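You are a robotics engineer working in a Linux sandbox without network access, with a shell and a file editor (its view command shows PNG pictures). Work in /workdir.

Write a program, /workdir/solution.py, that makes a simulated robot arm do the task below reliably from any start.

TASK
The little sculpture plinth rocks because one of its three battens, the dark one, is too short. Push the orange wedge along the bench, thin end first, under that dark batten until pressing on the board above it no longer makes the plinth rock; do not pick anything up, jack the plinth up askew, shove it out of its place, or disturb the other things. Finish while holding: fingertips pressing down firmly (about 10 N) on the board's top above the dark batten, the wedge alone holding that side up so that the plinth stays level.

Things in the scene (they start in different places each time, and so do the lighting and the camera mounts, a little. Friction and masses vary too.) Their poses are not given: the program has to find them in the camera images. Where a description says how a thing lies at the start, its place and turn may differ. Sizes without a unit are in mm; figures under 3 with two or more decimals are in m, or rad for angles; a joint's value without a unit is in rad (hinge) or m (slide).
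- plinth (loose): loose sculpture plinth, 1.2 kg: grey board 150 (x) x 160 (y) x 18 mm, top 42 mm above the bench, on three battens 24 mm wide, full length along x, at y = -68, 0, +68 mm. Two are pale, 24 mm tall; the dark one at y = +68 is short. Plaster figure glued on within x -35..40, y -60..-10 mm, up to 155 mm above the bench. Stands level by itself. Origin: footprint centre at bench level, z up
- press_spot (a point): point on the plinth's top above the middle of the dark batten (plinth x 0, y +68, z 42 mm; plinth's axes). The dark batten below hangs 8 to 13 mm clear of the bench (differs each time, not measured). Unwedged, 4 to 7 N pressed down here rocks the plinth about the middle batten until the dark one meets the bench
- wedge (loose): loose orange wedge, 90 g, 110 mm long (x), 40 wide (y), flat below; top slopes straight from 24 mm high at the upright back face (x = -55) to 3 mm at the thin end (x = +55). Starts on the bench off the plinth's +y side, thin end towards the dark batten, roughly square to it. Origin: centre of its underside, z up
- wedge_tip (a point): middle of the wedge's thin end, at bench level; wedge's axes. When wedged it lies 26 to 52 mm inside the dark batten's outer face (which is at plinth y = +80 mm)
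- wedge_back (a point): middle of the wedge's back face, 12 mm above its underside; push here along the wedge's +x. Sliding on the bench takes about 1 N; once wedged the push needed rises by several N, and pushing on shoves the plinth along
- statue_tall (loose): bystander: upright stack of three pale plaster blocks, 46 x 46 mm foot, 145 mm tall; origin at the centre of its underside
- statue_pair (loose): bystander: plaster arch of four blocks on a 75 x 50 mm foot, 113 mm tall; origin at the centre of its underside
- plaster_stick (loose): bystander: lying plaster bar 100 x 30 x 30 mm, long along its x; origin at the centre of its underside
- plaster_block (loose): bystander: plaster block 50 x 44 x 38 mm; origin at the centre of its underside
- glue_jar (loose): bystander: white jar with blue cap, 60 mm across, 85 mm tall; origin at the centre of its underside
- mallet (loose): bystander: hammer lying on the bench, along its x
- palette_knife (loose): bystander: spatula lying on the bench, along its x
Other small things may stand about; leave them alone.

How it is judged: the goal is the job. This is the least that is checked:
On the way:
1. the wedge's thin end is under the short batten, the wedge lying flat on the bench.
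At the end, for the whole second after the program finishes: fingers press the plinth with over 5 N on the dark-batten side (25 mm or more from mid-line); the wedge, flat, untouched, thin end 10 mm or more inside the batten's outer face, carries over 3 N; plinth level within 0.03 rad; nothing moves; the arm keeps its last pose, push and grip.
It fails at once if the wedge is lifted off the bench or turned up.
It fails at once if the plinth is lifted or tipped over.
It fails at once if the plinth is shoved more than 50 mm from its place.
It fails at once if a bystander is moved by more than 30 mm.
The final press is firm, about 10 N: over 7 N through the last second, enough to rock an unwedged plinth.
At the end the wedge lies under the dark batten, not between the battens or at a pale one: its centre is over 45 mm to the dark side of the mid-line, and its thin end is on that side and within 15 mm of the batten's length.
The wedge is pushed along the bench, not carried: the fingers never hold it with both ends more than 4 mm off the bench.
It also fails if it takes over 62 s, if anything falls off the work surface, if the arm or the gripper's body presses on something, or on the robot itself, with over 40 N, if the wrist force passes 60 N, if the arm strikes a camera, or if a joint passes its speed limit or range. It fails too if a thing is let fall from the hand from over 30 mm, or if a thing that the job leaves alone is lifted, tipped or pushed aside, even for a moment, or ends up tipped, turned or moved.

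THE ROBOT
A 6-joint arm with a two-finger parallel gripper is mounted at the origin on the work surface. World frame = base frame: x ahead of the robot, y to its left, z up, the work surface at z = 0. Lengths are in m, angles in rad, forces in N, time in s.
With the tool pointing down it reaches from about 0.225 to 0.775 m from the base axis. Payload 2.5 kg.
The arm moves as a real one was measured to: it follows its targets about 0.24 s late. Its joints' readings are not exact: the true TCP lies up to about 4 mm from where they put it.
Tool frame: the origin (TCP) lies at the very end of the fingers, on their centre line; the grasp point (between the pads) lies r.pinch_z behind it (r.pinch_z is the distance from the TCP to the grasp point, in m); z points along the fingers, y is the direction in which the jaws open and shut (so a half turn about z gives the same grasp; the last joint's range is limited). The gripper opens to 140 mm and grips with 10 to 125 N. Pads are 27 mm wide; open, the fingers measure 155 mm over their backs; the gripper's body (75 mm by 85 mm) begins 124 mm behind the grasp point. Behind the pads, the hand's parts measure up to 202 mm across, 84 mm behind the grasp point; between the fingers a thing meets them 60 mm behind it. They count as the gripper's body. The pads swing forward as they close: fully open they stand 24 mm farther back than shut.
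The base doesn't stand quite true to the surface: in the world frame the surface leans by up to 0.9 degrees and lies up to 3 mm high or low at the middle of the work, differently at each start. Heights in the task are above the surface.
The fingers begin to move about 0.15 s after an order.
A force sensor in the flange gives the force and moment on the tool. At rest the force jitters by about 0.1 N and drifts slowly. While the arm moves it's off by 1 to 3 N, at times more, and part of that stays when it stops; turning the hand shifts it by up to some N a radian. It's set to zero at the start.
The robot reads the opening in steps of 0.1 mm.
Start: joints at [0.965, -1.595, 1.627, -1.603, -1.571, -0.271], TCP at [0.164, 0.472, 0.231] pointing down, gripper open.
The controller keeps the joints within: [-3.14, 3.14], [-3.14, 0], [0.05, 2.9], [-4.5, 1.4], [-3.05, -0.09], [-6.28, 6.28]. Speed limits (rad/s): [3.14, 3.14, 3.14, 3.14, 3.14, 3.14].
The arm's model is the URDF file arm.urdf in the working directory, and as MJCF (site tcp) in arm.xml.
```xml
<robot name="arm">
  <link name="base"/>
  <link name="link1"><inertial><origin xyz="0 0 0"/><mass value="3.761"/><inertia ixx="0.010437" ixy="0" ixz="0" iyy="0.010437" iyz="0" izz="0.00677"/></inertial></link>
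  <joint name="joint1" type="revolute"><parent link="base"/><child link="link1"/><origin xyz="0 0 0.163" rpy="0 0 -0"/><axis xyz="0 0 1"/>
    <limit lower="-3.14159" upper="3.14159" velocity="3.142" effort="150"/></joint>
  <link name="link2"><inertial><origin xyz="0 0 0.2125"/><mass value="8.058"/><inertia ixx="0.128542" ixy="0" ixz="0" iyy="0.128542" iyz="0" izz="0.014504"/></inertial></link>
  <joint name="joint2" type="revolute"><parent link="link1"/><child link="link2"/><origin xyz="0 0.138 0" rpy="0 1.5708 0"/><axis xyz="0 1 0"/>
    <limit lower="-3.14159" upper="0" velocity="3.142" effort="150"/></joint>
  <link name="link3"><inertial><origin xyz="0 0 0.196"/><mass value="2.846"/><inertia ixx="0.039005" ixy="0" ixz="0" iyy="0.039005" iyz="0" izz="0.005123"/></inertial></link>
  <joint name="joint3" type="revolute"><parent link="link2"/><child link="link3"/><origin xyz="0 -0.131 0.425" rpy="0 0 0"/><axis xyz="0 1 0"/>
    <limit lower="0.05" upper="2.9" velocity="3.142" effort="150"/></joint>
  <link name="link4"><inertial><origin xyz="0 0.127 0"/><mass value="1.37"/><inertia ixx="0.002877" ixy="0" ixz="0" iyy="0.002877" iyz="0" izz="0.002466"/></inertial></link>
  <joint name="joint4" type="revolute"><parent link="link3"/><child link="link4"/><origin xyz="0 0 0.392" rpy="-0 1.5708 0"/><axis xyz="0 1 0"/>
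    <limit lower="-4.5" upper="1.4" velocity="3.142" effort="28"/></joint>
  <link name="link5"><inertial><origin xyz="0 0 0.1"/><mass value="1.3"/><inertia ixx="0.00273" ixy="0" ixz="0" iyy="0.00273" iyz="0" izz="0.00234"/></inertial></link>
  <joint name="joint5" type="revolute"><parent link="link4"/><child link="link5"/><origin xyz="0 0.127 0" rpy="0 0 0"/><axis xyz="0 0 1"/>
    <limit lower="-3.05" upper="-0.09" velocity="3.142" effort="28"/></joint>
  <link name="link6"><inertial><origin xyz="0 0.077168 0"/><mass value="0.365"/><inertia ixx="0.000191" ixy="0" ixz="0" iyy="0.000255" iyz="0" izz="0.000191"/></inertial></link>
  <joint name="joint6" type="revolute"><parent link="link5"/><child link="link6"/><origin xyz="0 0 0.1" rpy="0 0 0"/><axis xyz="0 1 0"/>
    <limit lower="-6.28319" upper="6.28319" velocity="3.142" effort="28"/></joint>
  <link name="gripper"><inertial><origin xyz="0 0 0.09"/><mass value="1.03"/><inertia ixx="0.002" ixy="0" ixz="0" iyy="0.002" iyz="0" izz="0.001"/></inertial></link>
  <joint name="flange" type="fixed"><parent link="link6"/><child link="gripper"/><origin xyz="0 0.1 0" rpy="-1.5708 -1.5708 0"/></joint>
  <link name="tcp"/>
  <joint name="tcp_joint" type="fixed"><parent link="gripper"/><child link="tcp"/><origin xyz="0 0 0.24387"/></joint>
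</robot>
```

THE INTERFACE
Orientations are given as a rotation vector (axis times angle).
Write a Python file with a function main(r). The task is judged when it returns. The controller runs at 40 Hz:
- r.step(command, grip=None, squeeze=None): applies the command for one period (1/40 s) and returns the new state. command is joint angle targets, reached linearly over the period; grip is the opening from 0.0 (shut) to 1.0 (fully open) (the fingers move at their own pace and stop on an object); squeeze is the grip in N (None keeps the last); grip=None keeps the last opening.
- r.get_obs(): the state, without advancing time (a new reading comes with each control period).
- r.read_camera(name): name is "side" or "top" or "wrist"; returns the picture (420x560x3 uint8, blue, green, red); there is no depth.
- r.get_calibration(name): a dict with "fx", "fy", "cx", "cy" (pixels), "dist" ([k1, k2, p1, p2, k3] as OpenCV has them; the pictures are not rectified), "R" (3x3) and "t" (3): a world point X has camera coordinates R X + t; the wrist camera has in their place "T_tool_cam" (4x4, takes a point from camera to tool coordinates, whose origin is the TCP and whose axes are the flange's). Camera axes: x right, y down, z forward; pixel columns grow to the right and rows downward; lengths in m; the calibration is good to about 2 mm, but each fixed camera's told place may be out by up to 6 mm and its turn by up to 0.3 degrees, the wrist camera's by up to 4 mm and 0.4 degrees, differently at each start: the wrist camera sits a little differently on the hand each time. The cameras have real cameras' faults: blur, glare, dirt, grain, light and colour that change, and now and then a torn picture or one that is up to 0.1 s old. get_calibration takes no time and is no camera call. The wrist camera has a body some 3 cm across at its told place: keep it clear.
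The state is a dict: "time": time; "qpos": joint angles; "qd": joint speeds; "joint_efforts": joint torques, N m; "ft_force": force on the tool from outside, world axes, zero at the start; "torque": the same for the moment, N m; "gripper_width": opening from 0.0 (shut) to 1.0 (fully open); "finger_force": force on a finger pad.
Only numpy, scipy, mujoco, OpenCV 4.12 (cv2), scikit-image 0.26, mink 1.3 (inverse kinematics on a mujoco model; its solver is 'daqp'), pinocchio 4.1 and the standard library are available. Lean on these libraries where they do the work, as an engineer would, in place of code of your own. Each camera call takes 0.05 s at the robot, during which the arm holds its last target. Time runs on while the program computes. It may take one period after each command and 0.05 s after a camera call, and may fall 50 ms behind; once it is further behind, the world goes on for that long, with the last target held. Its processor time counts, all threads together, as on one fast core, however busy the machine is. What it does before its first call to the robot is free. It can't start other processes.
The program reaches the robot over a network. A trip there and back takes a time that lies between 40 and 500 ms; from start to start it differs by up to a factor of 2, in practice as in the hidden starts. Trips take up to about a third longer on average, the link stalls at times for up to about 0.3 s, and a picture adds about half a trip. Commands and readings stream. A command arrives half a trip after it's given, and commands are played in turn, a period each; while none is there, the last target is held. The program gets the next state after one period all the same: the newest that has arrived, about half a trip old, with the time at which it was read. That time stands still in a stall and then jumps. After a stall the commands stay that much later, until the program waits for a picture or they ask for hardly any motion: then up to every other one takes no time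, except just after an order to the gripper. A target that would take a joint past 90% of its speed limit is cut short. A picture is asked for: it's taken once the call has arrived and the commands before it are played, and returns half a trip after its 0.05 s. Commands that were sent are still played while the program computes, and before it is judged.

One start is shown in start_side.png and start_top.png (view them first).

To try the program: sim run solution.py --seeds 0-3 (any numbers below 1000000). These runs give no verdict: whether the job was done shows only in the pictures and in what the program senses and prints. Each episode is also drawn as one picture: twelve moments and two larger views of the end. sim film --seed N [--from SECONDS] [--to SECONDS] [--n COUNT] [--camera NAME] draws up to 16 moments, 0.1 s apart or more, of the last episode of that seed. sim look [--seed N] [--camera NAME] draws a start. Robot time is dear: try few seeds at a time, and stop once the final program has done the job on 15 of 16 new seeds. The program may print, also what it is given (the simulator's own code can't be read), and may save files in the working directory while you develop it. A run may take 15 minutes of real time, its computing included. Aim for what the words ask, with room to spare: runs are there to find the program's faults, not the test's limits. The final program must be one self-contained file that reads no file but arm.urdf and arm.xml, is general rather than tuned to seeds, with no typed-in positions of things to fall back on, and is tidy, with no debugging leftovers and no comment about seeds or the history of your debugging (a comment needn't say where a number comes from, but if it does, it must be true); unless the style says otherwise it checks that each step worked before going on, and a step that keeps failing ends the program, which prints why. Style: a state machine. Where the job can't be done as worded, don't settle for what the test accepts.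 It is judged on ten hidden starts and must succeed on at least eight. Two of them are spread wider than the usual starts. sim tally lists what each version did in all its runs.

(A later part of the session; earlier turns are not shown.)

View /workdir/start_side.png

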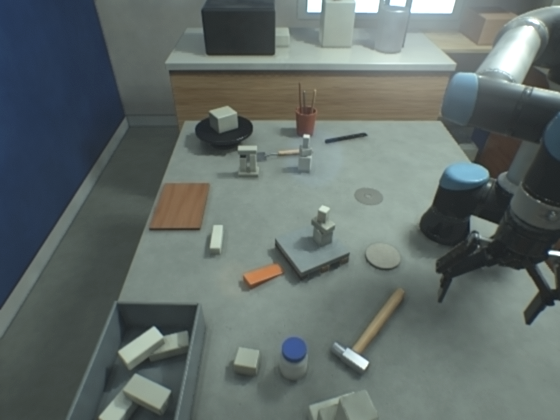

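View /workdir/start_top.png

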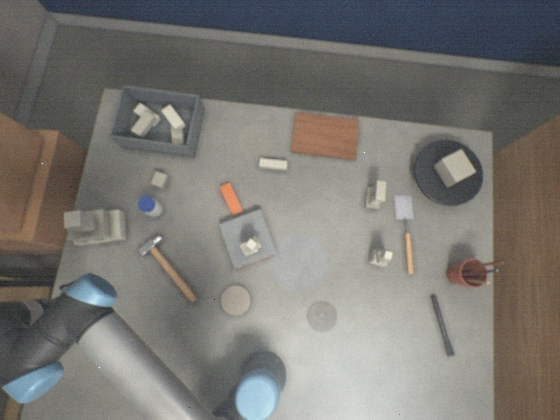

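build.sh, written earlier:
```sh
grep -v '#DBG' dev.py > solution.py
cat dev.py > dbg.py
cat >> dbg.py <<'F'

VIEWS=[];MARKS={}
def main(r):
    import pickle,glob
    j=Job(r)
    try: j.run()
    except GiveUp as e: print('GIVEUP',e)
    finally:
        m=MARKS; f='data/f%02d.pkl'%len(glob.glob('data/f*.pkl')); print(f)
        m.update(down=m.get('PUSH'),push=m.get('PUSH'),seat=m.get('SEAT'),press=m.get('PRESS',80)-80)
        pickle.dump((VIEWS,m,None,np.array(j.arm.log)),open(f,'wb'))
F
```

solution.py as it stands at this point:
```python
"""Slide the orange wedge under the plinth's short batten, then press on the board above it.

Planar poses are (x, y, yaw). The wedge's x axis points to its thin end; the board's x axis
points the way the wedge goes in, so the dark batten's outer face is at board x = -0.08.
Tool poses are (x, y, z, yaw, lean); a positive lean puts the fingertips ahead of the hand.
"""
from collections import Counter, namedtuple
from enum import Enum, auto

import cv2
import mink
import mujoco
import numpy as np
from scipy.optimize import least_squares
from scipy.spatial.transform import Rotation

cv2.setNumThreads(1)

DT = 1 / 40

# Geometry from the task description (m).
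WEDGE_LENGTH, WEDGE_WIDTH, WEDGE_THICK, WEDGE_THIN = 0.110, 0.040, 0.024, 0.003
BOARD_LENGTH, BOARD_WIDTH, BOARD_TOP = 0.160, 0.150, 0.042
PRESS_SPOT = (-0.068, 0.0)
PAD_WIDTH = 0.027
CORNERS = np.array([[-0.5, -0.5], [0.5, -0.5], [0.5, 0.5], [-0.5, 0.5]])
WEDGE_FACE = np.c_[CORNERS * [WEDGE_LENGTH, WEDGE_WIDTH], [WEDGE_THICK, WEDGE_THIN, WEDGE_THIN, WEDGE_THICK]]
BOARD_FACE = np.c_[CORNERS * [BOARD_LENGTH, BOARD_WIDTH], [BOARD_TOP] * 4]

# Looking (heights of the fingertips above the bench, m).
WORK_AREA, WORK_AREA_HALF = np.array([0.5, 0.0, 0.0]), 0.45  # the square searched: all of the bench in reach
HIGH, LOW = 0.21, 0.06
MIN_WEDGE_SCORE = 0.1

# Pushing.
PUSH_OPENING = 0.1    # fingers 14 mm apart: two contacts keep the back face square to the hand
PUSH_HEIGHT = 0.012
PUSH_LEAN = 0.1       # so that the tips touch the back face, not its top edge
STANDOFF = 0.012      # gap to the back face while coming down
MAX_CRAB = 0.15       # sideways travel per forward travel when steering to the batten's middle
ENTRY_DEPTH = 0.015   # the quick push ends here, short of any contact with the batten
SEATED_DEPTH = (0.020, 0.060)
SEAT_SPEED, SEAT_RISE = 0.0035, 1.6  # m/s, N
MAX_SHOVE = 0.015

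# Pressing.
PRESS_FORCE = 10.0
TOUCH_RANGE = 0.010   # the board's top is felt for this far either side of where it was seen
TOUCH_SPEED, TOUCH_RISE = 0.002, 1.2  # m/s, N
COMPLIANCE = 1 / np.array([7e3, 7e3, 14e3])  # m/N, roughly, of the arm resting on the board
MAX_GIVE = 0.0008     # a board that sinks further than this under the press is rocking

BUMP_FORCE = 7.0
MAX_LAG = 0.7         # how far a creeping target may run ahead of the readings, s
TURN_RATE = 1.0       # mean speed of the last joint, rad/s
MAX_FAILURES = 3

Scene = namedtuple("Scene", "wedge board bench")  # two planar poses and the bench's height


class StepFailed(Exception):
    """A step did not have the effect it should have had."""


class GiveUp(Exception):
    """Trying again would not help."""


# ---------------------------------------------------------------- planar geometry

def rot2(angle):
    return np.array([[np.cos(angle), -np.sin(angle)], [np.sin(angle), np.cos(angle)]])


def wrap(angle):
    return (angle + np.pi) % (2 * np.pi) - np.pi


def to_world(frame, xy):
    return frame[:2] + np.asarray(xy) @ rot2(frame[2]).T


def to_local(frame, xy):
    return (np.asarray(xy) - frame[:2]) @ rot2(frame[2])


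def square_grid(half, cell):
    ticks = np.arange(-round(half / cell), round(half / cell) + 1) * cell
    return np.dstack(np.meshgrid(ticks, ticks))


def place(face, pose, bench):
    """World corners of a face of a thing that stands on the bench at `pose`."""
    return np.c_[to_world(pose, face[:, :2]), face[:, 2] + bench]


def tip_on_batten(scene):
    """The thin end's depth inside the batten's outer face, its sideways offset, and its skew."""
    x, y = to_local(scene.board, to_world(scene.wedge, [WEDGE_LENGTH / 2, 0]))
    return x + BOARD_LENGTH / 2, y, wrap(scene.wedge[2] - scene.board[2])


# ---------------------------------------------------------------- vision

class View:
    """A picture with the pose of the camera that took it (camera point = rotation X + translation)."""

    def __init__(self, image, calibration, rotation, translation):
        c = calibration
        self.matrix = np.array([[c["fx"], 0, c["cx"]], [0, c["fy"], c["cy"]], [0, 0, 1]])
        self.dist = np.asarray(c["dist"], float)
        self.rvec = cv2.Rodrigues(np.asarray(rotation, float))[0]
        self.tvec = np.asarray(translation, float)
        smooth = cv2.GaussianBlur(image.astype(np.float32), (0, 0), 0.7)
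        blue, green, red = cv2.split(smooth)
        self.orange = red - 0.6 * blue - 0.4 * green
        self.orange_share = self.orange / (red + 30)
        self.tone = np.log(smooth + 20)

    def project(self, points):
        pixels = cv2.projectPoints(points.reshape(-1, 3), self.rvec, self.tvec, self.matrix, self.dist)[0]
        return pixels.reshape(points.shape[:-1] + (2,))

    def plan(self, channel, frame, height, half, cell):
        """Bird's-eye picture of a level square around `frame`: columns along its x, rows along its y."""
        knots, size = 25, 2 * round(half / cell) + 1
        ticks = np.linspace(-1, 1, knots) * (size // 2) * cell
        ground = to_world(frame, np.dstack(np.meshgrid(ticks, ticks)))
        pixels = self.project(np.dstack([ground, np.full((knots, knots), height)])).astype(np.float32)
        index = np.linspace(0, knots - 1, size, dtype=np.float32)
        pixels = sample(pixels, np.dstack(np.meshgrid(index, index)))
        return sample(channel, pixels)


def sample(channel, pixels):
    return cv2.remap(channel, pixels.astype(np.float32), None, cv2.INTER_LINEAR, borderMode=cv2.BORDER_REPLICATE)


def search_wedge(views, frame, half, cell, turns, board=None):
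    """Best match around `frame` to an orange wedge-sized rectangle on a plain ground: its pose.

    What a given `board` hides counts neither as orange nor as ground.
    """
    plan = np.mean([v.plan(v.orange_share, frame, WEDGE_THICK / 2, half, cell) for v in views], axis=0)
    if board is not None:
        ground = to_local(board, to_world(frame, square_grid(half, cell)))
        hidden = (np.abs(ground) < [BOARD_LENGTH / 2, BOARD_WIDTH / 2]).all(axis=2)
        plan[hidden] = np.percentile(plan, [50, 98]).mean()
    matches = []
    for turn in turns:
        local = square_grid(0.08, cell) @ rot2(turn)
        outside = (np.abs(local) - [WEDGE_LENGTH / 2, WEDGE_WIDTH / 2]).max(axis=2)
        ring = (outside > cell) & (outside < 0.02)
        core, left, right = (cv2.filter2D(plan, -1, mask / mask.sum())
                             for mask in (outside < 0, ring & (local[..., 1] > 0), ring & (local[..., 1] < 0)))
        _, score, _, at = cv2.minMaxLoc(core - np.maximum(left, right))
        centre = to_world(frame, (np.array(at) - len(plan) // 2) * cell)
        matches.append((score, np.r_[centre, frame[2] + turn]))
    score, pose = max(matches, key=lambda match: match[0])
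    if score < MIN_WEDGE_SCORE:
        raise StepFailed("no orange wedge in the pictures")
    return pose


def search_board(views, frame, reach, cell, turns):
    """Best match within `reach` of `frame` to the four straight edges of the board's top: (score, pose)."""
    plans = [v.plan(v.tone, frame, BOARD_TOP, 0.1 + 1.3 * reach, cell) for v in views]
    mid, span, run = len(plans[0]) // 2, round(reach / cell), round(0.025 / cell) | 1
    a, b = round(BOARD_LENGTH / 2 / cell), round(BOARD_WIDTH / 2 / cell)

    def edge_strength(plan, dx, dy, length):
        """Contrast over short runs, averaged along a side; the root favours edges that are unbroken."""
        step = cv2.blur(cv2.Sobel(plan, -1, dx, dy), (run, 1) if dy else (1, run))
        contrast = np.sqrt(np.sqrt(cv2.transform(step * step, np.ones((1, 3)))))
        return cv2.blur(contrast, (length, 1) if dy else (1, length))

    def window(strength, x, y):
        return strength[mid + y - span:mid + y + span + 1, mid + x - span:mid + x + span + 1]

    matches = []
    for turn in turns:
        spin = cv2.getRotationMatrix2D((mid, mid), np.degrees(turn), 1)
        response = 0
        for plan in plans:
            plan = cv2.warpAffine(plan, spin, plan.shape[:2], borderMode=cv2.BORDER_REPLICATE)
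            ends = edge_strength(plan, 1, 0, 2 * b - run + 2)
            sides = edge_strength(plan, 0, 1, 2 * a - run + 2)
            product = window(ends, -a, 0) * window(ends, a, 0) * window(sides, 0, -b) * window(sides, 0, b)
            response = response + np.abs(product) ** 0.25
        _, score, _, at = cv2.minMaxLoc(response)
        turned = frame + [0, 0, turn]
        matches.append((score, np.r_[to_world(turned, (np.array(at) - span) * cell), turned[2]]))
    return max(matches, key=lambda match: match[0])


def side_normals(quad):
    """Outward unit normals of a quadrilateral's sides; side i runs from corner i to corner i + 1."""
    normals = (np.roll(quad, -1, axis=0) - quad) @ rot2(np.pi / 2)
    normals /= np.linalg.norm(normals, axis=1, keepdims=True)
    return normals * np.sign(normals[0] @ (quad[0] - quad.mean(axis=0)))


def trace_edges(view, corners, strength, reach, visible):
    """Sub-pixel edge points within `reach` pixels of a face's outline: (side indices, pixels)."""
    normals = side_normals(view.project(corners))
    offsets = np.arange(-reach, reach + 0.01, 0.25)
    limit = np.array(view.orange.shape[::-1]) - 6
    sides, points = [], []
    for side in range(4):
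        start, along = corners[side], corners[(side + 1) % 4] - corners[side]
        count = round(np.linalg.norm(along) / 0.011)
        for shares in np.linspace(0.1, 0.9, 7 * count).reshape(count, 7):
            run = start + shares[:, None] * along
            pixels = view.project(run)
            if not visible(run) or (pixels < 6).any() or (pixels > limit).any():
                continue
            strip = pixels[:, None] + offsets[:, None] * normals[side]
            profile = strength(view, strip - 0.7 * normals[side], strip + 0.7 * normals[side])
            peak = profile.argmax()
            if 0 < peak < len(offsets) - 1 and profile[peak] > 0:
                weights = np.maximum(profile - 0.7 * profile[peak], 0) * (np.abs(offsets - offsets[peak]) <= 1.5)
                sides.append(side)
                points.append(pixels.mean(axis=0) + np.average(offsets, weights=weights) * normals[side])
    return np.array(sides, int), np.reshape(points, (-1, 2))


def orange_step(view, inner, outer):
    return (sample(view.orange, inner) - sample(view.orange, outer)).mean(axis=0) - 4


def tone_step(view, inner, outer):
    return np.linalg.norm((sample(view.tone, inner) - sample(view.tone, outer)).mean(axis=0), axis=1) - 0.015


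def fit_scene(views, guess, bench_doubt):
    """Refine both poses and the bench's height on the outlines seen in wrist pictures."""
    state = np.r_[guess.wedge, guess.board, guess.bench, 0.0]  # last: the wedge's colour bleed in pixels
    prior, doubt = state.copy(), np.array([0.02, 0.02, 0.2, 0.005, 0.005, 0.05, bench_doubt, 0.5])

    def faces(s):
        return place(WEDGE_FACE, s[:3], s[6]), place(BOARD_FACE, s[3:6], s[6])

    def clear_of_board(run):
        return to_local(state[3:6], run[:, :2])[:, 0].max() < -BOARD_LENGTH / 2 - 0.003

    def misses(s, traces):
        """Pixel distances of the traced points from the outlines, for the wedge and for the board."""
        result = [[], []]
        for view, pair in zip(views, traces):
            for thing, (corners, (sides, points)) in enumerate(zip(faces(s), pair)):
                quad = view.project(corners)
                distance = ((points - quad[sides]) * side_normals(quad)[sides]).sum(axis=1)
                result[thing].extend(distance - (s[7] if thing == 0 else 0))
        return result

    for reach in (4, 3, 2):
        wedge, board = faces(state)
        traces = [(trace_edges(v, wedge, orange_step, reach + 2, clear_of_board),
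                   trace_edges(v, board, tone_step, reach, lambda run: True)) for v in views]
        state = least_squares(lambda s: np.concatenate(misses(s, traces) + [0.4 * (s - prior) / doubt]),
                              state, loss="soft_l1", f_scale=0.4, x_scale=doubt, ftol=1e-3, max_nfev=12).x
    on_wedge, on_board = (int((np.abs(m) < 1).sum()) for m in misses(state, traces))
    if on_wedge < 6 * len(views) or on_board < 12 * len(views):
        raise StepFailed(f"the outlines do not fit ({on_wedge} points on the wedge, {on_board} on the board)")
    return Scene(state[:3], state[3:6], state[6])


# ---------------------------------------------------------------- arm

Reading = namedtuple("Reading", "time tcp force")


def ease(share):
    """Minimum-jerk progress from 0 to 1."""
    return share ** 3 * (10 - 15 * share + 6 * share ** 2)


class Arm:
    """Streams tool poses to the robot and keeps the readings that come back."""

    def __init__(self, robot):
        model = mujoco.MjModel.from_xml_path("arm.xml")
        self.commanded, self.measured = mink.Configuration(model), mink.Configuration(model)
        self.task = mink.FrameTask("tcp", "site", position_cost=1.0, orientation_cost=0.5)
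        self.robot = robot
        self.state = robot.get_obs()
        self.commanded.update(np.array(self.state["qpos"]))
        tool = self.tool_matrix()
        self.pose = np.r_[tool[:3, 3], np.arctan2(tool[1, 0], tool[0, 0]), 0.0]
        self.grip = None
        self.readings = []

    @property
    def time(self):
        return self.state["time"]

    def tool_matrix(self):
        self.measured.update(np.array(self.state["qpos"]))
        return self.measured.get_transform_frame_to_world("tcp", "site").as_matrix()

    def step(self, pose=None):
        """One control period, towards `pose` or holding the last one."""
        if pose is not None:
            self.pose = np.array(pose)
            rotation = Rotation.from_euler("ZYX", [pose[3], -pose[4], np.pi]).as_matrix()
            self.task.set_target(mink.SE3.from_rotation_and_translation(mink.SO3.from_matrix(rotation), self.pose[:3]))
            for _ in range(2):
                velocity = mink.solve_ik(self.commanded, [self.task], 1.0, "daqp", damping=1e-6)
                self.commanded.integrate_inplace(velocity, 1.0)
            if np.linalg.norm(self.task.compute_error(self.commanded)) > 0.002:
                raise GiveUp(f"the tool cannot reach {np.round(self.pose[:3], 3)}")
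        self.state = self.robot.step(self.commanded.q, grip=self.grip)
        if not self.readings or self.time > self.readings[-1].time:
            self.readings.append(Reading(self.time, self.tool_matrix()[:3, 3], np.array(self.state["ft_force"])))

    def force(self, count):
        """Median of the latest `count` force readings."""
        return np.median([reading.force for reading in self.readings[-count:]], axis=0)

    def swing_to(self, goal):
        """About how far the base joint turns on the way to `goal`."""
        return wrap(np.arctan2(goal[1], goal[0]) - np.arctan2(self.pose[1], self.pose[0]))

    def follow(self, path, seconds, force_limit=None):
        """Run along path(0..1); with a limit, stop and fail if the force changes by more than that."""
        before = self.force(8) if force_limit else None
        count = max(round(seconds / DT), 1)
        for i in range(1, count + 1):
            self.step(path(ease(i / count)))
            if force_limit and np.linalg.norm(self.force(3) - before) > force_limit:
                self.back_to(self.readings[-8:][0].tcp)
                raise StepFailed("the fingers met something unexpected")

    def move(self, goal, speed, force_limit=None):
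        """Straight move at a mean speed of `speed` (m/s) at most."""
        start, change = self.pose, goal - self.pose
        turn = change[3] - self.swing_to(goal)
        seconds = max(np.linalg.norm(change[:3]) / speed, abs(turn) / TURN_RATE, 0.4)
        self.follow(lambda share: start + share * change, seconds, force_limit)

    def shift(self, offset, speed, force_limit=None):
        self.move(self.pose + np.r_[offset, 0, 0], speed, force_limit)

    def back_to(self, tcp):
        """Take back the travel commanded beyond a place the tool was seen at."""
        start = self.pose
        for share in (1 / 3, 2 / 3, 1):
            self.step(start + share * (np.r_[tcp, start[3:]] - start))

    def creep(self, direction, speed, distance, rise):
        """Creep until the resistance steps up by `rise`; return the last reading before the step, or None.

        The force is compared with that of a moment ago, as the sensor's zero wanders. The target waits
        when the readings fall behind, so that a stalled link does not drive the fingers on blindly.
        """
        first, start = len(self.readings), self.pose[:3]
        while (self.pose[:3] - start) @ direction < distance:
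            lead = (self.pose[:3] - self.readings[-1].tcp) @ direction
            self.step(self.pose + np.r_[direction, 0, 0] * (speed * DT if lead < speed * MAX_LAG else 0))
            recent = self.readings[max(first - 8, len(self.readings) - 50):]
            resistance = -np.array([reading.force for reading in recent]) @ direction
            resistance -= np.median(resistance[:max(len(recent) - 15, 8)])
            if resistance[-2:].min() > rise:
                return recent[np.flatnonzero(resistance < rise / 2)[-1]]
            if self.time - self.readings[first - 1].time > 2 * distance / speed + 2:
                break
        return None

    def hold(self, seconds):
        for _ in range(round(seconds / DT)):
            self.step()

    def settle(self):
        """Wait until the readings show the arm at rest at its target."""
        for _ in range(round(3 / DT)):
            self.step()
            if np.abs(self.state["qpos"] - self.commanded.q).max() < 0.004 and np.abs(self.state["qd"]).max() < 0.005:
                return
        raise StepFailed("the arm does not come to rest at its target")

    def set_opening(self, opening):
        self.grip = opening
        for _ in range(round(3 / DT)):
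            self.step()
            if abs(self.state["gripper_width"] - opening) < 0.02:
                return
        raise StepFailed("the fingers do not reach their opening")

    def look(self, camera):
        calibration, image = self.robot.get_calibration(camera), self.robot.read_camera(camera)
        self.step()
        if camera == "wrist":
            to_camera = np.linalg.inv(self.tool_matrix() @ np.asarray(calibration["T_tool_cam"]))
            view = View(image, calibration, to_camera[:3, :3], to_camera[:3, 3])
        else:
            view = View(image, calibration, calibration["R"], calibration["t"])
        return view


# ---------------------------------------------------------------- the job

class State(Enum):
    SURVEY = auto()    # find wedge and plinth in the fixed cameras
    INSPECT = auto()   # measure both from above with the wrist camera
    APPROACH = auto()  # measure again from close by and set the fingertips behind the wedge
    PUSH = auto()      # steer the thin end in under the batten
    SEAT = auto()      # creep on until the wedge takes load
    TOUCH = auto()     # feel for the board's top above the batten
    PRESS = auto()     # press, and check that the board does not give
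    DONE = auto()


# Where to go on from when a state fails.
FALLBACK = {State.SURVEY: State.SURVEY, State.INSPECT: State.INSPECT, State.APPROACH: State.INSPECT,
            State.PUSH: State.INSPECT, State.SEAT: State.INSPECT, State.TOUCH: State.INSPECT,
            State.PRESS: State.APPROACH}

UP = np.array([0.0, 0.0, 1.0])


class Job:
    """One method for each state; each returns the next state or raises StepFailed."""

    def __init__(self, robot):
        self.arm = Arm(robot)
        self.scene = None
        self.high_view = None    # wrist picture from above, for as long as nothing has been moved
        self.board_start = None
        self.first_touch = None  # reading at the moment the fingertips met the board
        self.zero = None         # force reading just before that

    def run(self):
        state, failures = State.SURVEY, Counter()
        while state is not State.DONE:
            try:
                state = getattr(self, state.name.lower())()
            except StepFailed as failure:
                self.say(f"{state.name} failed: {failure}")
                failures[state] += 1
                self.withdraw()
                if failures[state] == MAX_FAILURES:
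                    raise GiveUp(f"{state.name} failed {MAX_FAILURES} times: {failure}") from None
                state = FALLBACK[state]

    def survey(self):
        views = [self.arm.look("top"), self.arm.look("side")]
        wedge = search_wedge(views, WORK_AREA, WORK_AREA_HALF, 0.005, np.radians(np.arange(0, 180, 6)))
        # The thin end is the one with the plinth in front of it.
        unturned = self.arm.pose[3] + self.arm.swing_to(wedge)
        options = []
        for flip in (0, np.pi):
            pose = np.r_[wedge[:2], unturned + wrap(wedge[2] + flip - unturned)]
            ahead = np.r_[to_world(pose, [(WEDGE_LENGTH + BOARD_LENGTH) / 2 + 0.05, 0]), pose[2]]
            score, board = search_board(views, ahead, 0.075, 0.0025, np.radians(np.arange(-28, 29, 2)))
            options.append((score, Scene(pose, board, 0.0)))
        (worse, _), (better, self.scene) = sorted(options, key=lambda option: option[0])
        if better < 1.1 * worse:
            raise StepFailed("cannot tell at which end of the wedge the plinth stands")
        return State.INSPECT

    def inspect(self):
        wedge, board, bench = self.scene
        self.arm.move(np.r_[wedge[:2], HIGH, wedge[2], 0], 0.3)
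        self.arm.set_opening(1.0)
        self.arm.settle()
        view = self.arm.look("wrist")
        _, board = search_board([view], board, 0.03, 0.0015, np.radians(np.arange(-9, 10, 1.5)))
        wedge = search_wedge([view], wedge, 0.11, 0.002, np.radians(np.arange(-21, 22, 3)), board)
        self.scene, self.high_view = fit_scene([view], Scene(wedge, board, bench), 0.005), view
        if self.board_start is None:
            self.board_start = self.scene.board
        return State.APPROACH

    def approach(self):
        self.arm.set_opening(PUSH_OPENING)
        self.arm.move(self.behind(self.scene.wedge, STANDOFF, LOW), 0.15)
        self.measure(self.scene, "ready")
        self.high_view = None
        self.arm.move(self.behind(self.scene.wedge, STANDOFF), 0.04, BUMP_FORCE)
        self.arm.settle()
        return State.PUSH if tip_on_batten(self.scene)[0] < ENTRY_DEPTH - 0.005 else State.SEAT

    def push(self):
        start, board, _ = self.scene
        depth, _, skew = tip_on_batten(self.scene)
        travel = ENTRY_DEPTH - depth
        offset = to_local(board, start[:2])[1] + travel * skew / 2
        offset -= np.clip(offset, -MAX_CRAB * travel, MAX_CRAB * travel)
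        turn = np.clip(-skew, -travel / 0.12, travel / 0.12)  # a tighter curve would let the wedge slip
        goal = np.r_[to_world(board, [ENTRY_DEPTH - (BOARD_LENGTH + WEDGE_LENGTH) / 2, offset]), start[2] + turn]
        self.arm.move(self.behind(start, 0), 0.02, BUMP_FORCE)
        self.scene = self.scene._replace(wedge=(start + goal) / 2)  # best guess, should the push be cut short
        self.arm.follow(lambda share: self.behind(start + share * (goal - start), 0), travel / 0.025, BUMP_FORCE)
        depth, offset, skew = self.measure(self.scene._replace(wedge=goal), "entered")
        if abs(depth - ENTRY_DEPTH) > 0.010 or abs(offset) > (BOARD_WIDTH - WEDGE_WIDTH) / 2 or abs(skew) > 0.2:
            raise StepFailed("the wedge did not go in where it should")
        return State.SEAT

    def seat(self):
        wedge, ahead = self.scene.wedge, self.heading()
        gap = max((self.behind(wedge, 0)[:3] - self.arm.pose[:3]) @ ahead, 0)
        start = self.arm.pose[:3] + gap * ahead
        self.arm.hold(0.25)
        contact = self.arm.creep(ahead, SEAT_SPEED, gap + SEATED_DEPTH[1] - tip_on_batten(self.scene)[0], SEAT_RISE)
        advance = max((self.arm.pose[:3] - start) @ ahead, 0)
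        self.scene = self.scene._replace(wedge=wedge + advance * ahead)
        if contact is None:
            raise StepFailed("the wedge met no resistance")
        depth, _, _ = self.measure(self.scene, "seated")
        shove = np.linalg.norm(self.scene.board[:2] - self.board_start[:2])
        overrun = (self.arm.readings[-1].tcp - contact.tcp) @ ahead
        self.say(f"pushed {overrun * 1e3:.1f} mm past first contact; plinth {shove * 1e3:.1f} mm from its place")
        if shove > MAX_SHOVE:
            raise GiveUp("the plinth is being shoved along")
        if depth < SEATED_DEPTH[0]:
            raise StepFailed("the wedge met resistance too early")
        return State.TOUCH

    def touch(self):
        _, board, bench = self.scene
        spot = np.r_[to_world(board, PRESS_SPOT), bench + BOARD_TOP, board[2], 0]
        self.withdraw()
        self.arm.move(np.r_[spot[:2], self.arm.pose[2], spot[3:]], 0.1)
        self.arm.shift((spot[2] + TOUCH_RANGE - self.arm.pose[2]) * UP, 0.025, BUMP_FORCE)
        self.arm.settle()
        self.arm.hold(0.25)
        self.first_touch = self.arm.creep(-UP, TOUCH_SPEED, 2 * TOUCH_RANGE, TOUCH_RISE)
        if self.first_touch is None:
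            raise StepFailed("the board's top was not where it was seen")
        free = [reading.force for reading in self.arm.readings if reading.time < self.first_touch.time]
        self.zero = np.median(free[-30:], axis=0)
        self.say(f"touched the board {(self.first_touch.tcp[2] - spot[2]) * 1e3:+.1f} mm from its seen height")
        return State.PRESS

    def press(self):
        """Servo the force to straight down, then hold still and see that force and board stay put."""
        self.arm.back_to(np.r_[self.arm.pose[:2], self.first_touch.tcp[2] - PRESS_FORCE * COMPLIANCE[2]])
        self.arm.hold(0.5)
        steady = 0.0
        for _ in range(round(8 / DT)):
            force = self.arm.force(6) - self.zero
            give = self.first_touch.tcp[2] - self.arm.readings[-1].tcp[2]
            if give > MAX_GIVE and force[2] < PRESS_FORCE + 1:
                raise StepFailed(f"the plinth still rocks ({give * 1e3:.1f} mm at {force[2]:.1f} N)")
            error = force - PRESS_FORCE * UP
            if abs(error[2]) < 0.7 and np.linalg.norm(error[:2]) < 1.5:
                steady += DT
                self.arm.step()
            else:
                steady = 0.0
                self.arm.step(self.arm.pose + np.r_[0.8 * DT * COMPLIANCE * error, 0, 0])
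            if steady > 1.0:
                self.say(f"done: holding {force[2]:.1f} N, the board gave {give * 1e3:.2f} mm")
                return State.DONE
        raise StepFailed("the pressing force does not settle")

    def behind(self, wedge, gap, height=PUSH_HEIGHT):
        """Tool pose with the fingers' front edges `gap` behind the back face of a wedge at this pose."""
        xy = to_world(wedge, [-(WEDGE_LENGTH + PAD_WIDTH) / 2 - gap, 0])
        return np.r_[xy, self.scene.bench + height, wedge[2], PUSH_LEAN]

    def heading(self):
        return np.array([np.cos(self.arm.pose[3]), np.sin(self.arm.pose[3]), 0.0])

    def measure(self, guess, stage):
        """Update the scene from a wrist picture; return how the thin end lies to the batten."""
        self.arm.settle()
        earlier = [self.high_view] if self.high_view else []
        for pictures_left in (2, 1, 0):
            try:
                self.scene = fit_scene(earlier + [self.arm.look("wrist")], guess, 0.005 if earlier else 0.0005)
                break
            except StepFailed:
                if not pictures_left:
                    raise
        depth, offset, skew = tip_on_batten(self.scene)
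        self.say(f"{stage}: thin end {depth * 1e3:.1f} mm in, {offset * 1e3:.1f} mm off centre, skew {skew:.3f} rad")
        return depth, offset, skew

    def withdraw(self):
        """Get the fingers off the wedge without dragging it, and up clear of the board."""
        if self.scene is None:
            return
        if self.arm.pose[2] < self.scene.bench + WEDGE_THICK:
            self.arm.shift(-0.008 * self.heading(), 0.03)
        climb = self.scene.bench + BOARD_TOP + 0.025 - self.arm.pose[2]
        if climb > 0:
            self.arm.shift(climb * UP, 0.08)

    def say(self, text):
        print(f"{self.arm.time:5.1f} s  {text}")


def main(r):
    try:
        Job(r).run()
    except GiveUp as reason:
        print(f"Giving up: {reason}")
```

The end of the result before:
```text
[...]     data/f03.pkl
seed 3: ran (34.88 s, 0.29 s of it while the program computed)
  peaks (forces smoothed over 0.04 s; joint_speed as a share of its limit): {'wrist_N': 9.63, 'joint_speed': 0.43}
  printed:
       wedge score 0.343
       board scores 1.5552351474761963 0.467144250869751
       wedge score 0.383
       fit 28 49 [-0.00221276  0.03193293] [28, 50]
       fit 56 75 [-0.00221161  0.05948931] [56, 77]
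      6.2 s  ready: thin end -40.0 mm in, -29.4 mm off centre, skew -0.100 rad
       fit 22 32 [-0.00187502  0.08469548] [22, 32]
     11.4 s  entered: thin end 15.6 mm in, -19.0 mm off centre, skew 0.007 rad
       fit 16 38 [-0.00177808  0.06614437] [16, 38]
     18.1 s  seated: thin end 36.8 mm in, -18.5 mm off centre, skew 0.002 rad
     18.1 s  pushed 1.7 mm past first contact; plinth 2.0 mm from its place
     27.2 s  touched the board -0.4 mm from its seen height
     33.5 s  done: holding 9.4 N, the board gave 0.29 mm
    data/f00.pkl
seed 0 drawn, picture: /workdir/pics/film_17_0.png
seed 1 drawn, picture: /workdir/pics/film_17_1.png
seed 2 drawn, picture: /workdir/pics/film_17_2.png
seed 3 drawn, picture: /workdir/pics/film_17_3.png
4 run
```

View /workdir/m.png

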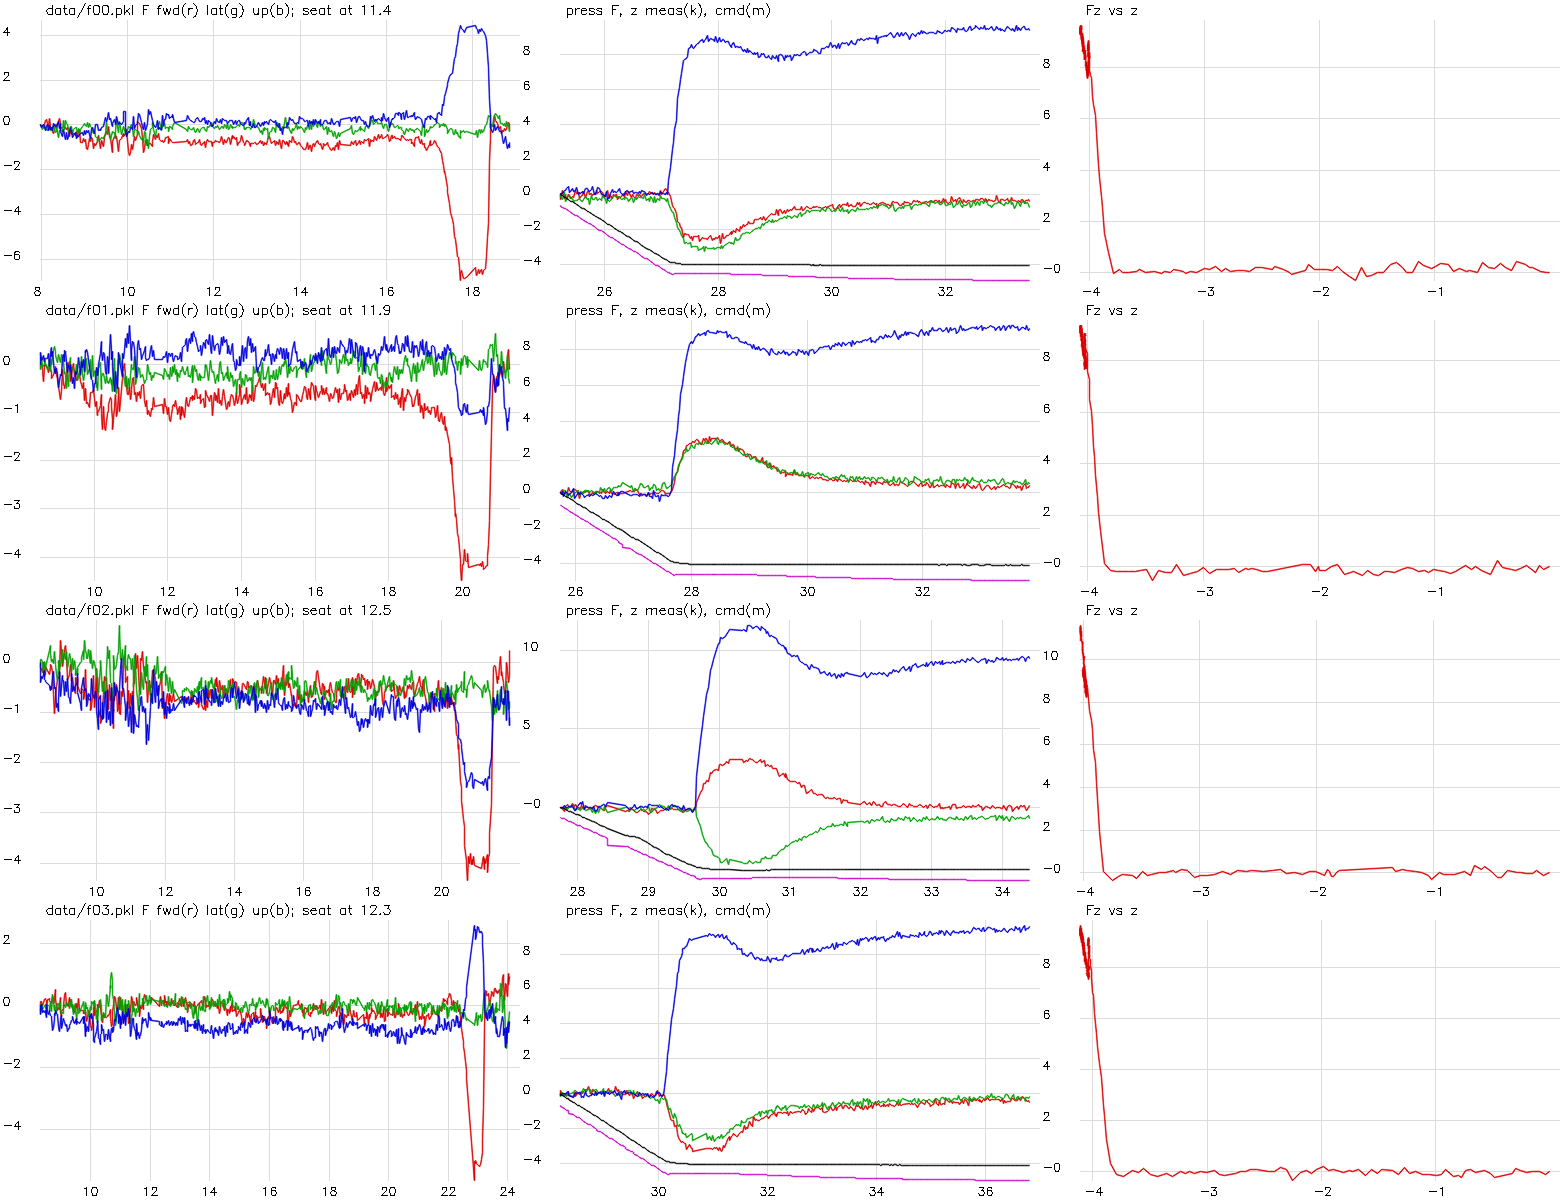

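```bash
cd /workdir; python3 - <<'E'
s=open('dev.py').read()
s=s.replace("MAX_SHOVE =","PRELOAD = 0.001       # further travel after the rise, so that the wedge stays loaded\nMAX_SHOVE =")
s=s.replace('''        advance = max(''','''        self.arm.shift(PRELOAD * ahead, SEAT_SPEED)
        advance = max(''')
s=s.replace("0.8 * DT * COMPLIANCE * error","PRESS_GAIN * DT * COMPLIANCE * error").replace("MAX_GIVE =","PRESS_GAIN = 1.1      # 1/s\nMAX_GIVE =")
open('dev.py','w').write(s)
E
sh build.sh; cp dbg.py inj1.py; cat >> inj1.py <<'E'
_c=Arm.creep; N=[0]
def creep(self,d,sp,dist,rise):
    N[0]+=1
    if N[0]==1:
        _c(self,d,sp,0.013,rise); return self.readings[-1]
    return _c(self,d,sp,dist,rise)
Arm.creep=creep
E
cp dbg.py inj2.py; cat >> inj2.py <<'E'
_p=Job.push; N=[0]
def push(self):
    s0=self.scene; r=_p(self); N[0]+=1
    if N[0]==1:
        self.scene=self.scene._replace(wedge=(s0.wedge+self.scene.wedge)/2); raise StepFailed('injected')
    return r
Job.push=push
E
sim run inj1.py --seeds 3; sim run inj2.py --seeds 5
```

```text
seed 3: ran (52.23 s, 0.29 s of it while the program computed)
  peaks (forces smoothed over 0.04 s; joint_speed as a share of its limit): {'wrist_N': 10.15, 'joint_speed': 0.43}
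  printed:
       wedge score 0.343
       board scores 1.5552351474761963 0.467144250869751
       wedge score 0.383
       fit 28 49 [-0.00221276  0.03193293] [28, 50]
       fit 56 75 [-0.00221161  0.05948931] [56, 77]
      6.2 s  ready: thin end -40.0 mm in, -29.4 mm off centre, skew -0.100 rad
       fit 22 32 [-0.00187502  0.08469548] [22, 32]
     11.4 s  entered: thin end 15.6 mm in, -19.0 mm off centre, skew 0.007 rad
       fit 18 36 [-0.00177697  0.05627735] [18, 36]
     16.2 s  seated: thin end 32.5 mm in, -18.5 mm off centre, skew 0.004 rad
     16.2 s  pushed 2.5 mm past first contact; plinth 3.2 mm from its place
     25.4 s  touched the board -0.4 mm from its seen height
     27.5 s  PRESS failed: the plinth still rocks (0.8 mm at 5.8 N)
       fit 18 44 [-0.00194042  0.07188419] [18, 44]
     29.6 s  ready: thin end 32.7 mm in, -18.4 mm off centre, skew 0.003 rad
       fit 16 38 [-0.00176675  0.05416997] [16, 38]
     37.4 s  seated: thin end 36.9 mm in, -18.2 mm off centre, skew 0.003 rad
     37.4 s  pushed 2.0 mm past first contact; plinth 1.7 mm from its place
     46.5 s  touched the board -0.5 mm from its seen height
     50.8 s  done: holding 9.4 N, the board gave 0.24 mm
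    data/f04.pkl
seed 3 drawn, picture: /workdir/pics/film_18_3.png
1 run
seed 5: ran (47.08 s, 0.43 s of it while the program computed)
  peaks (forces smoothed over 0.04 s; joint_speed as a share of its limit): {'wrist_N': 9.33, 'joint_speed': 0.38}
  printed:
       wedge score 0.302
       board scores 1.489984393119812 0.5177998542785645
       wedge score 0.364
       fit 28 51 [-0.00235378  0.01497042] [28, 54]
       fit 56 79 [-0.0021639   0.00287602] [56, 83]
      6.9 s  ready: thin end -37.4 mm in, -34.0 mm off centre, skew -0.133 rad
       fit 20 32 [-0.00236065  0.03370255] [20, 32]
     11.9 s  entered: thin end 17.7 mm in, -24.0 mm off centre, skew -0.005 rad
     11.9 s  PUSH failed: injected
       wedge score 0.268
       fit 20 50 [-0.00325381  0.05452249] [20, 51]
       fit 40 90 [-0.00263459  0.05100791] [40, 91]
     17.6 s  ready: thin end 18.0 mm in, -23.8 mm off centre, skew -0.004 rad
       fit 12 40 [-0.00234375  0.14122354] [12, 41]
     32.9 s  seated: thin end 53.0 mm in, -24.2 mm off centre, skew -0.009 rad
     32.9 s  pushed 2.1 mm past first contact; plinth 2.0 mm from its place
     40.4 s  touched the board +2.9 mm from its seen height
     45.7 s  done: holding 9.4 N, the board gave 0.27 mm
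    data/f05.pkl
seed 5 drawn, picture: /workdir/pics/film_19_5.png
1 run
```

```bash
cd /workdir; sed -n 1,80p solution.py; grep -n "DBG\|MARKS\|VIEWS\|self.log" solution.py; awk 'length>120' solution.py; python3 -m pyflakes solution.py 2>&1 | head -3
```

View /workdir/pics/film_19_5.png

```text
"""Slide the orange wedge under the plinth's short batten, then press on the board above it.

Planar poses are (x, y, yaw). The wedge's x axis points to its thin end; the board's x axis
points the way the wedge goes in, so the dark batten's outer face is at board x = -0.08.
Tool poses are (x, y, z, yaw, lean); a positive lean puts the fingertips ahead of the hand.
"""
from collections import Counter, namedtuple
from enum import Enum, auto

import cv2
import mink
import mujoco
import numpy as np
from scipy.optimize import least_squares
from scipy.spatial.transform import Rotation

cv2.setNumThreads(1)

DT = 1 / 40

# Geometry from the task description (m).
WEDGE_LENGTH, WEDGE_WIDTH, WEDGE_THICK, WEDGE_THIN = 0.110, 0.040, 0.024, 0.003
BOARD_LENGTH, BOARD_WIDTH, BOARD_TOP = 0.160, 0.150, 0.042
PRESS_SPOT = (-0.068, 0.0)
PAD_WIDTH = 0.027
CORNERS = np.array([[-0.5, -0.5], [0.5, -0.5], [0.5, 0.5], [-0.5, 0.5]])
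WEDGE_FACE = np.c_[CORNERS * [WEDGE_LENGTH, WEDGE_WIDTH], [WEDGE_THICK, WEDGE_THIN, WEDGE_THIN, WEDGE_THICK]]
BOARD_FACE = np.c_[CORNERS * [BOARD_LENGTH, BOARD_WIDTH], [BOARD_TOP] * 4]

# Looking (heights of the fingertips above the bench, m).
WORK_AREA, WORK_AREA_HALF = np.array([0.5, 0.0, 0.0]), 0.45  # the square searched: all of the bench in reach
HIGH, LOW = 0.21, 0.06
MIN_WEDGE_SCORE = 0.1

# Pushing.
PUSH_OPENING = 0.1    # fingers 14 mm apart: two contacts keep the back face square to the hand
PUSH_HEIGHT = 0.012
PUSH_LEAN = 0.1       # so that the tips touch the back face, not its top edge
STANDOFF = 0.012      # gap to the back face while coming down
MAX_CRAB = 0.15       # sideways travel per forward travel when steering to the batten's middle
ENTRY_DEPTH = 0.015   # the quick push ends here, short of any contact with the batten
SEATED_DEPTH = (0.020, 0.060)
SEAT_SPEED, SEAT_RISE = 0.0035, 1.6  # m/s, N
PRELOAD = 0.001       # further travel after the rise, so that the wedge stays loaded
MAX_SHOVE = 0.015

# Pressing.
PRESS_FORCE = 10.0
TOUCH_RANGE = 0.010   # the board's top is felt for this far either side of where it was seen
TOUCH_SPEED, TOUCH_RISE = 0.002, 1.2  # m/s, N
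COMPLIANCE = 1 / np.array([7e3, 7e3, 14e3])  # m/N, roughly, of the arm resting on the board
PRESS_GAIN = 1.1      # 1/s
MAX_GIVE = 0.0008     # a board that sinks further than this under the press is rocking

BUMP_FORCE = 7.0
MAX_LAG = 0.7         # how far a creeping target may run ahead of the readings, s
TURN_RATE = 1.0       # mean speed of the last joint, rad/s
MAX_FAILURES = 3

Scene = namedtuple("Scene", "wedge board bench")  # two planar poses and the bench's height


class StepFailed(Exception):
    """A step did not have the effect it should have had."""


class GiveUp(Exception):
    """Trying again would not help."""


# ---------------------------------------------------------------- planar geometry

def rot2(angle):
    return np.array([[np.cos(angle), -np.sin(angle)], [np.sin(angle), np.cos(angle)]])


def wrap(angle):
    return (angle + np.pi) % (2 * np.pi) - np.pi
```

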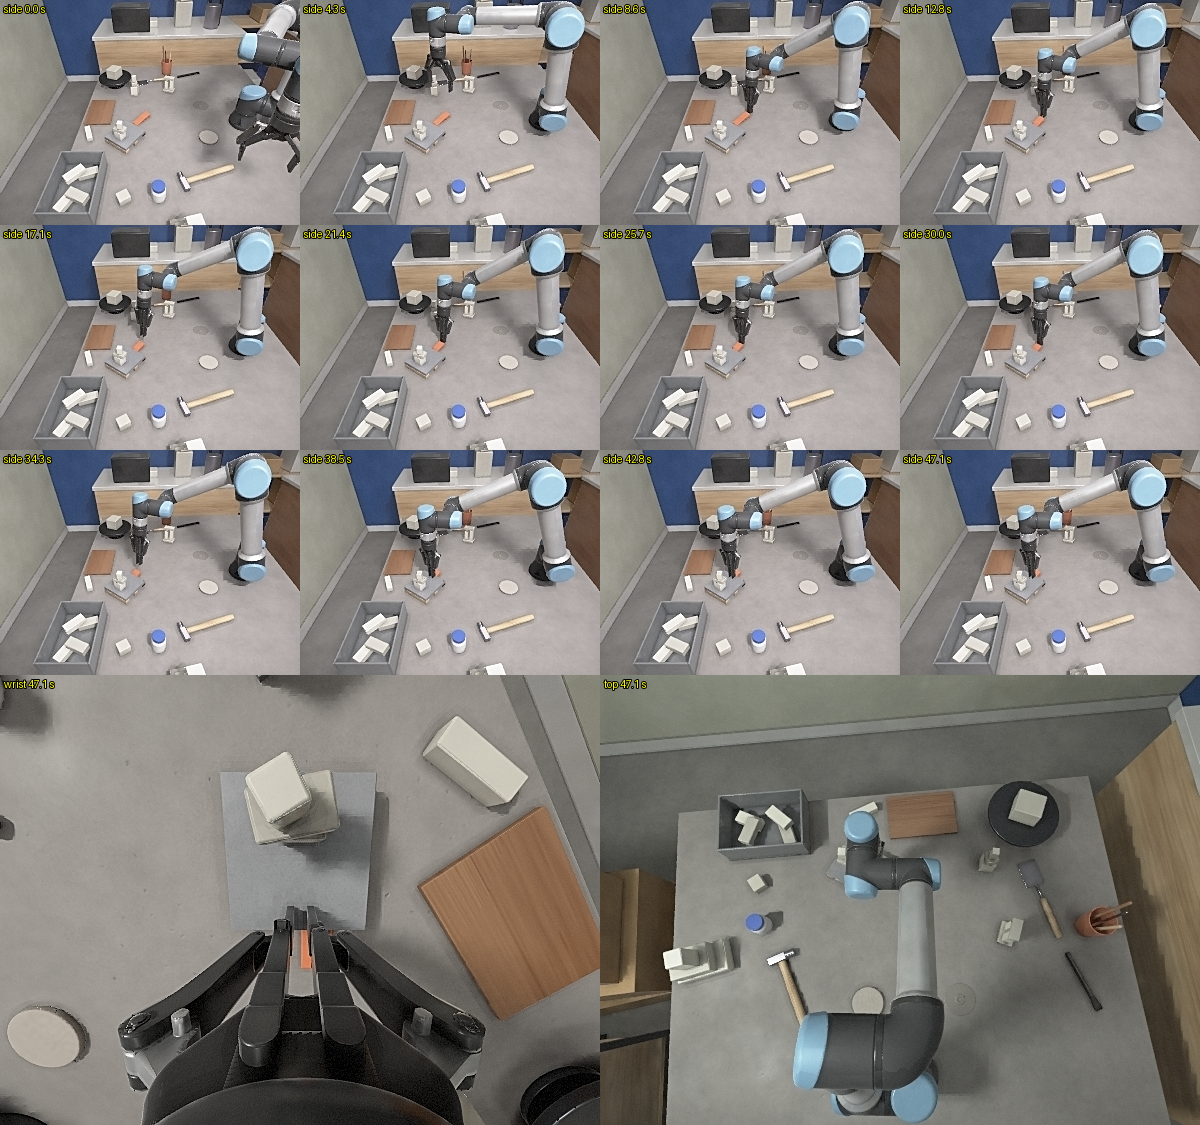

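```bash
cd /workdir; python3 - <<'E'
s=open('dev.py').read()
s=s.replace("# Looking (heights of the fingertips above the bench, m).","# Looking.").replace("# the square searched: all of the bench in reach","# the square of bench searched for the wedge").replace("HIGH, LOW = 0.21, 0.06\n","HIGH, LOW = 0.21, 0.06  # fingertip heights for the two wrist pictures before the push\n")
open('dev.py','w').write(s)
E
sh build.sh; sim run solution.py --seeds 100-107
```

```text
seed 100: ran (33.37 s, 0.28 s of it while the program computed)
  peaks (forces smoothed over 0.04 s; joint_speed as a share of its limit): {'wrist_N': 10.52, 'joint_speed': 0.55}
  printed:
      6.0 s  ready: thin end -46.9 mm in, 35.6 mm off centre, skew 0.121 rad
     11.3 s  entered: thin end 12.8 mm in, 22.3 mm off centre, skew -0.002 rad
     19.3 s  seated: thin end 38.4 mm in, 21.6 mm off centre, skew 0.010 rad
     19.3 s  pushed 2.5 mm past first contact; plinth 1.7 mm from its place
     27.4 s  touched the board +1.6 mm from its seen height
     32.0 s  done: holding 9.4 N, the board gave 0.19 mm
seed 101: ran (33.44 s, 0.35 s of it while the program computed)
  peaks (forces smoothed over 0.04 s; joint_speed as a share of its limit): {'wrist_N': 9.54, 'joint_speed': 0.49}
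  printed:
      6.9 s  ready: thin end -61.0 mm in, -14.8 mm off centre, skew -0.044 rad
     12.7 s  entered: thin end 16.2 mm in, -3.1 mm off centre, skew -0.005 rad
     18.6 s  seated: thin end 30.4 mm in, -3.1 mm off centre, skew -0.006 rad
     18.6 s  pushed 2.4 mm past first contact; plinth 0.7 mm from its place
     26.7 s  touched the board +1.7 mm from its seen height
     32.0 s  done: holding 9.4 N, the board gave 0.33 mm
seed 102: ran (26.77 s, 0.32 s of it while the program computed)
  peaks (forces smoothed over 0.04 s; joint_speed as a share of its limit): {'wrist_N': 11.12, 'joint_speed': 0.52}
  printed:
      6.4 s  ready: thin end -42.3 mm in, 12.6 mm off centre, skew 0.019 rad
     11.7 s  entered: thin end 18.1 mm in, 4.2 mm off centre, skew 0.011 rad
     15.6 s  seated: thin end 26.1 mm in, 3.7 mm off centre, skew 0.005 rad
     15.6 s  pushed 2.4 mm past first contact; plinth 2.4 mm from its place
     21.3 s  touched the board +6.7 mm from its seen height
     25.3 s  done: holding 9.4 N, the board gave 0.25 mm
seed 103: ran (33.1 s, 0.3 s of it while the program computed)
  peaks (forces smoothed over 0.04 s; joint_speed as a share of its limit): {'wrist_N': 9.68, 'joint_speed': 0.59}
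  printed:
      6.9 s  ready: thin end -24.9 mm in, 24.3 mm off centre, skew 0.049 rad
     11.4 s  entered: thin end 13.2 mm in, 18.3 mm off centre, skew 0.015 rad
     18.9 s  seated: thin end 36.9 mm in, 16.1 mm off centre, skew 0.001 rad
     18.9 s  pushed 2.4 mm past first contact; plinth 0.5 mm from its place
     26.6 s  touched the board +2.3 mm from its seen height
     31.6 s  done: holding 9.4 N, the board gave 0.29 mm
seed 104: ran (34.47 s, 0.23 s of it while the program computed)
  peaks (forces smoothed over 0.04 s; joint_speed as a share of its limit): {'wrist_N': 9.48, 'joint_speed': 0.5}
  printed:
      6.5 s  ready: thin end -53.8 mm in, -8.4 mm off centre, skew -0.027 rad
     11.9 s  entered: thin end 12.7 mm in, -1.1 mm off centre, skew -0.002 rad
     19.8 s  seated: thin end 38.3 mm in, -0.9 mm off centre, skew 0.001 rad
     19.8 s  pushed 1.9 mm past first contact; plinth 0.9 mm from its place
     28.1 s  touched the board +1.3 mm from its seen height
     33.1 s  done: holding 9.5 N, the board gave 0.23 mm
seed 105: ran (32.69 s, 0.29 s of it while the program computed)
  peaks (forces smoothed over 0.04 s; joint_speed as a share of its limit): {'wrist_N': 10.69, 'joint_speed': 0.55}
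  printed:
      6.3 s  ready: thin end -29.6 mm in, -5.5 mm off centre, skew 0.014 rad
     11.0 s  entered: thin end 15.9 mm in, 0.3 mm off centre, skew 0.003 rad
     18.2 s  seated: thin end 36.7 mm in, 0.6 mm off centre, skew 0.007 rad
     18.2 s  pushed 2.0 mm past first contact; plinth 1.5 mm from its place
     26.6 s  touched the board +1.3 mm from its seen height
     31.3 s  done: holding 9.5 N, the board gave 0.21 mm
seed 106: ran (36.12 s, 0.28 s of it while the program computed)
  peaks (forces smoothed over 0.04 s; joint_speed as a share of its limit): {'wrist_N': 9.96, 'joint_speed': 0.58}
  printed:
      7.0 s  ready: thin end -27.2 mm in, 22.6 mm off centre, skew -0.094 rad
     11.7 s  entered: thin end 15.4 mm in, 19.7 mm off centre, skew 0.009 rad
     21.6 s  seated: thin end 46.4 mm in, 19.7 mm off centre, skew 0.009 rad
     21.6 s  pushed 3.0 mm past first contact; plinth 1.0 mm from its place
     30.1 s  touched the board +1.0 mm from its seen height
     34.7 s  done: holding 9.5 N, the board gave 0.30 mm
seed 107: ran (34.93 s, 0.26 s of it while the program computed)
  peaks (forces smoothed over 0.04 s; joint_speed as a share of its limit): {'wrist_N': 9.27, 'joint_speed': 0.37}
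  printed:
      6.2 s  ready: thin end -24.3 mm in, 7.6 mm off centre, skew 0.146 rad
     10.5 s  entered: thin end 16.5 mm in, 0.8 mm off centre, skew 0.011 rad
     21.0 s  seated: thin end 49.8 mm in, 0.8 mm off centre, skew 0.002 rad
     21.0 s  pushed 2.1 mm past first contact; plinth 1.1 mm from its place
     28.6 s  touched the board +2.8 mm from its seen height
     33.5 s  done: holding 9.4 N, the board gave 0.39 mm
seed 100 drawn, picture: /workdir/pics/film_27_100.png
seed 101 drawn, picture: /workdir/pics/film_27_101.png
seed 102 drawn, picture: /workdir/pics/film_27_102.png
seed 103 drawn, picture: /workdir/pics/film_27_103.png
seed 104 drawn, picture: /workdir/pics/film_27_104.png
seed 105 drawn, picture: /workdir/pics/film_27_105.png
seed 106 drawn, picture: /workdir/pics/film_27_106.png
seed 107 drawn, picture: /workdir/pics/film_27_107.png
8 run
```

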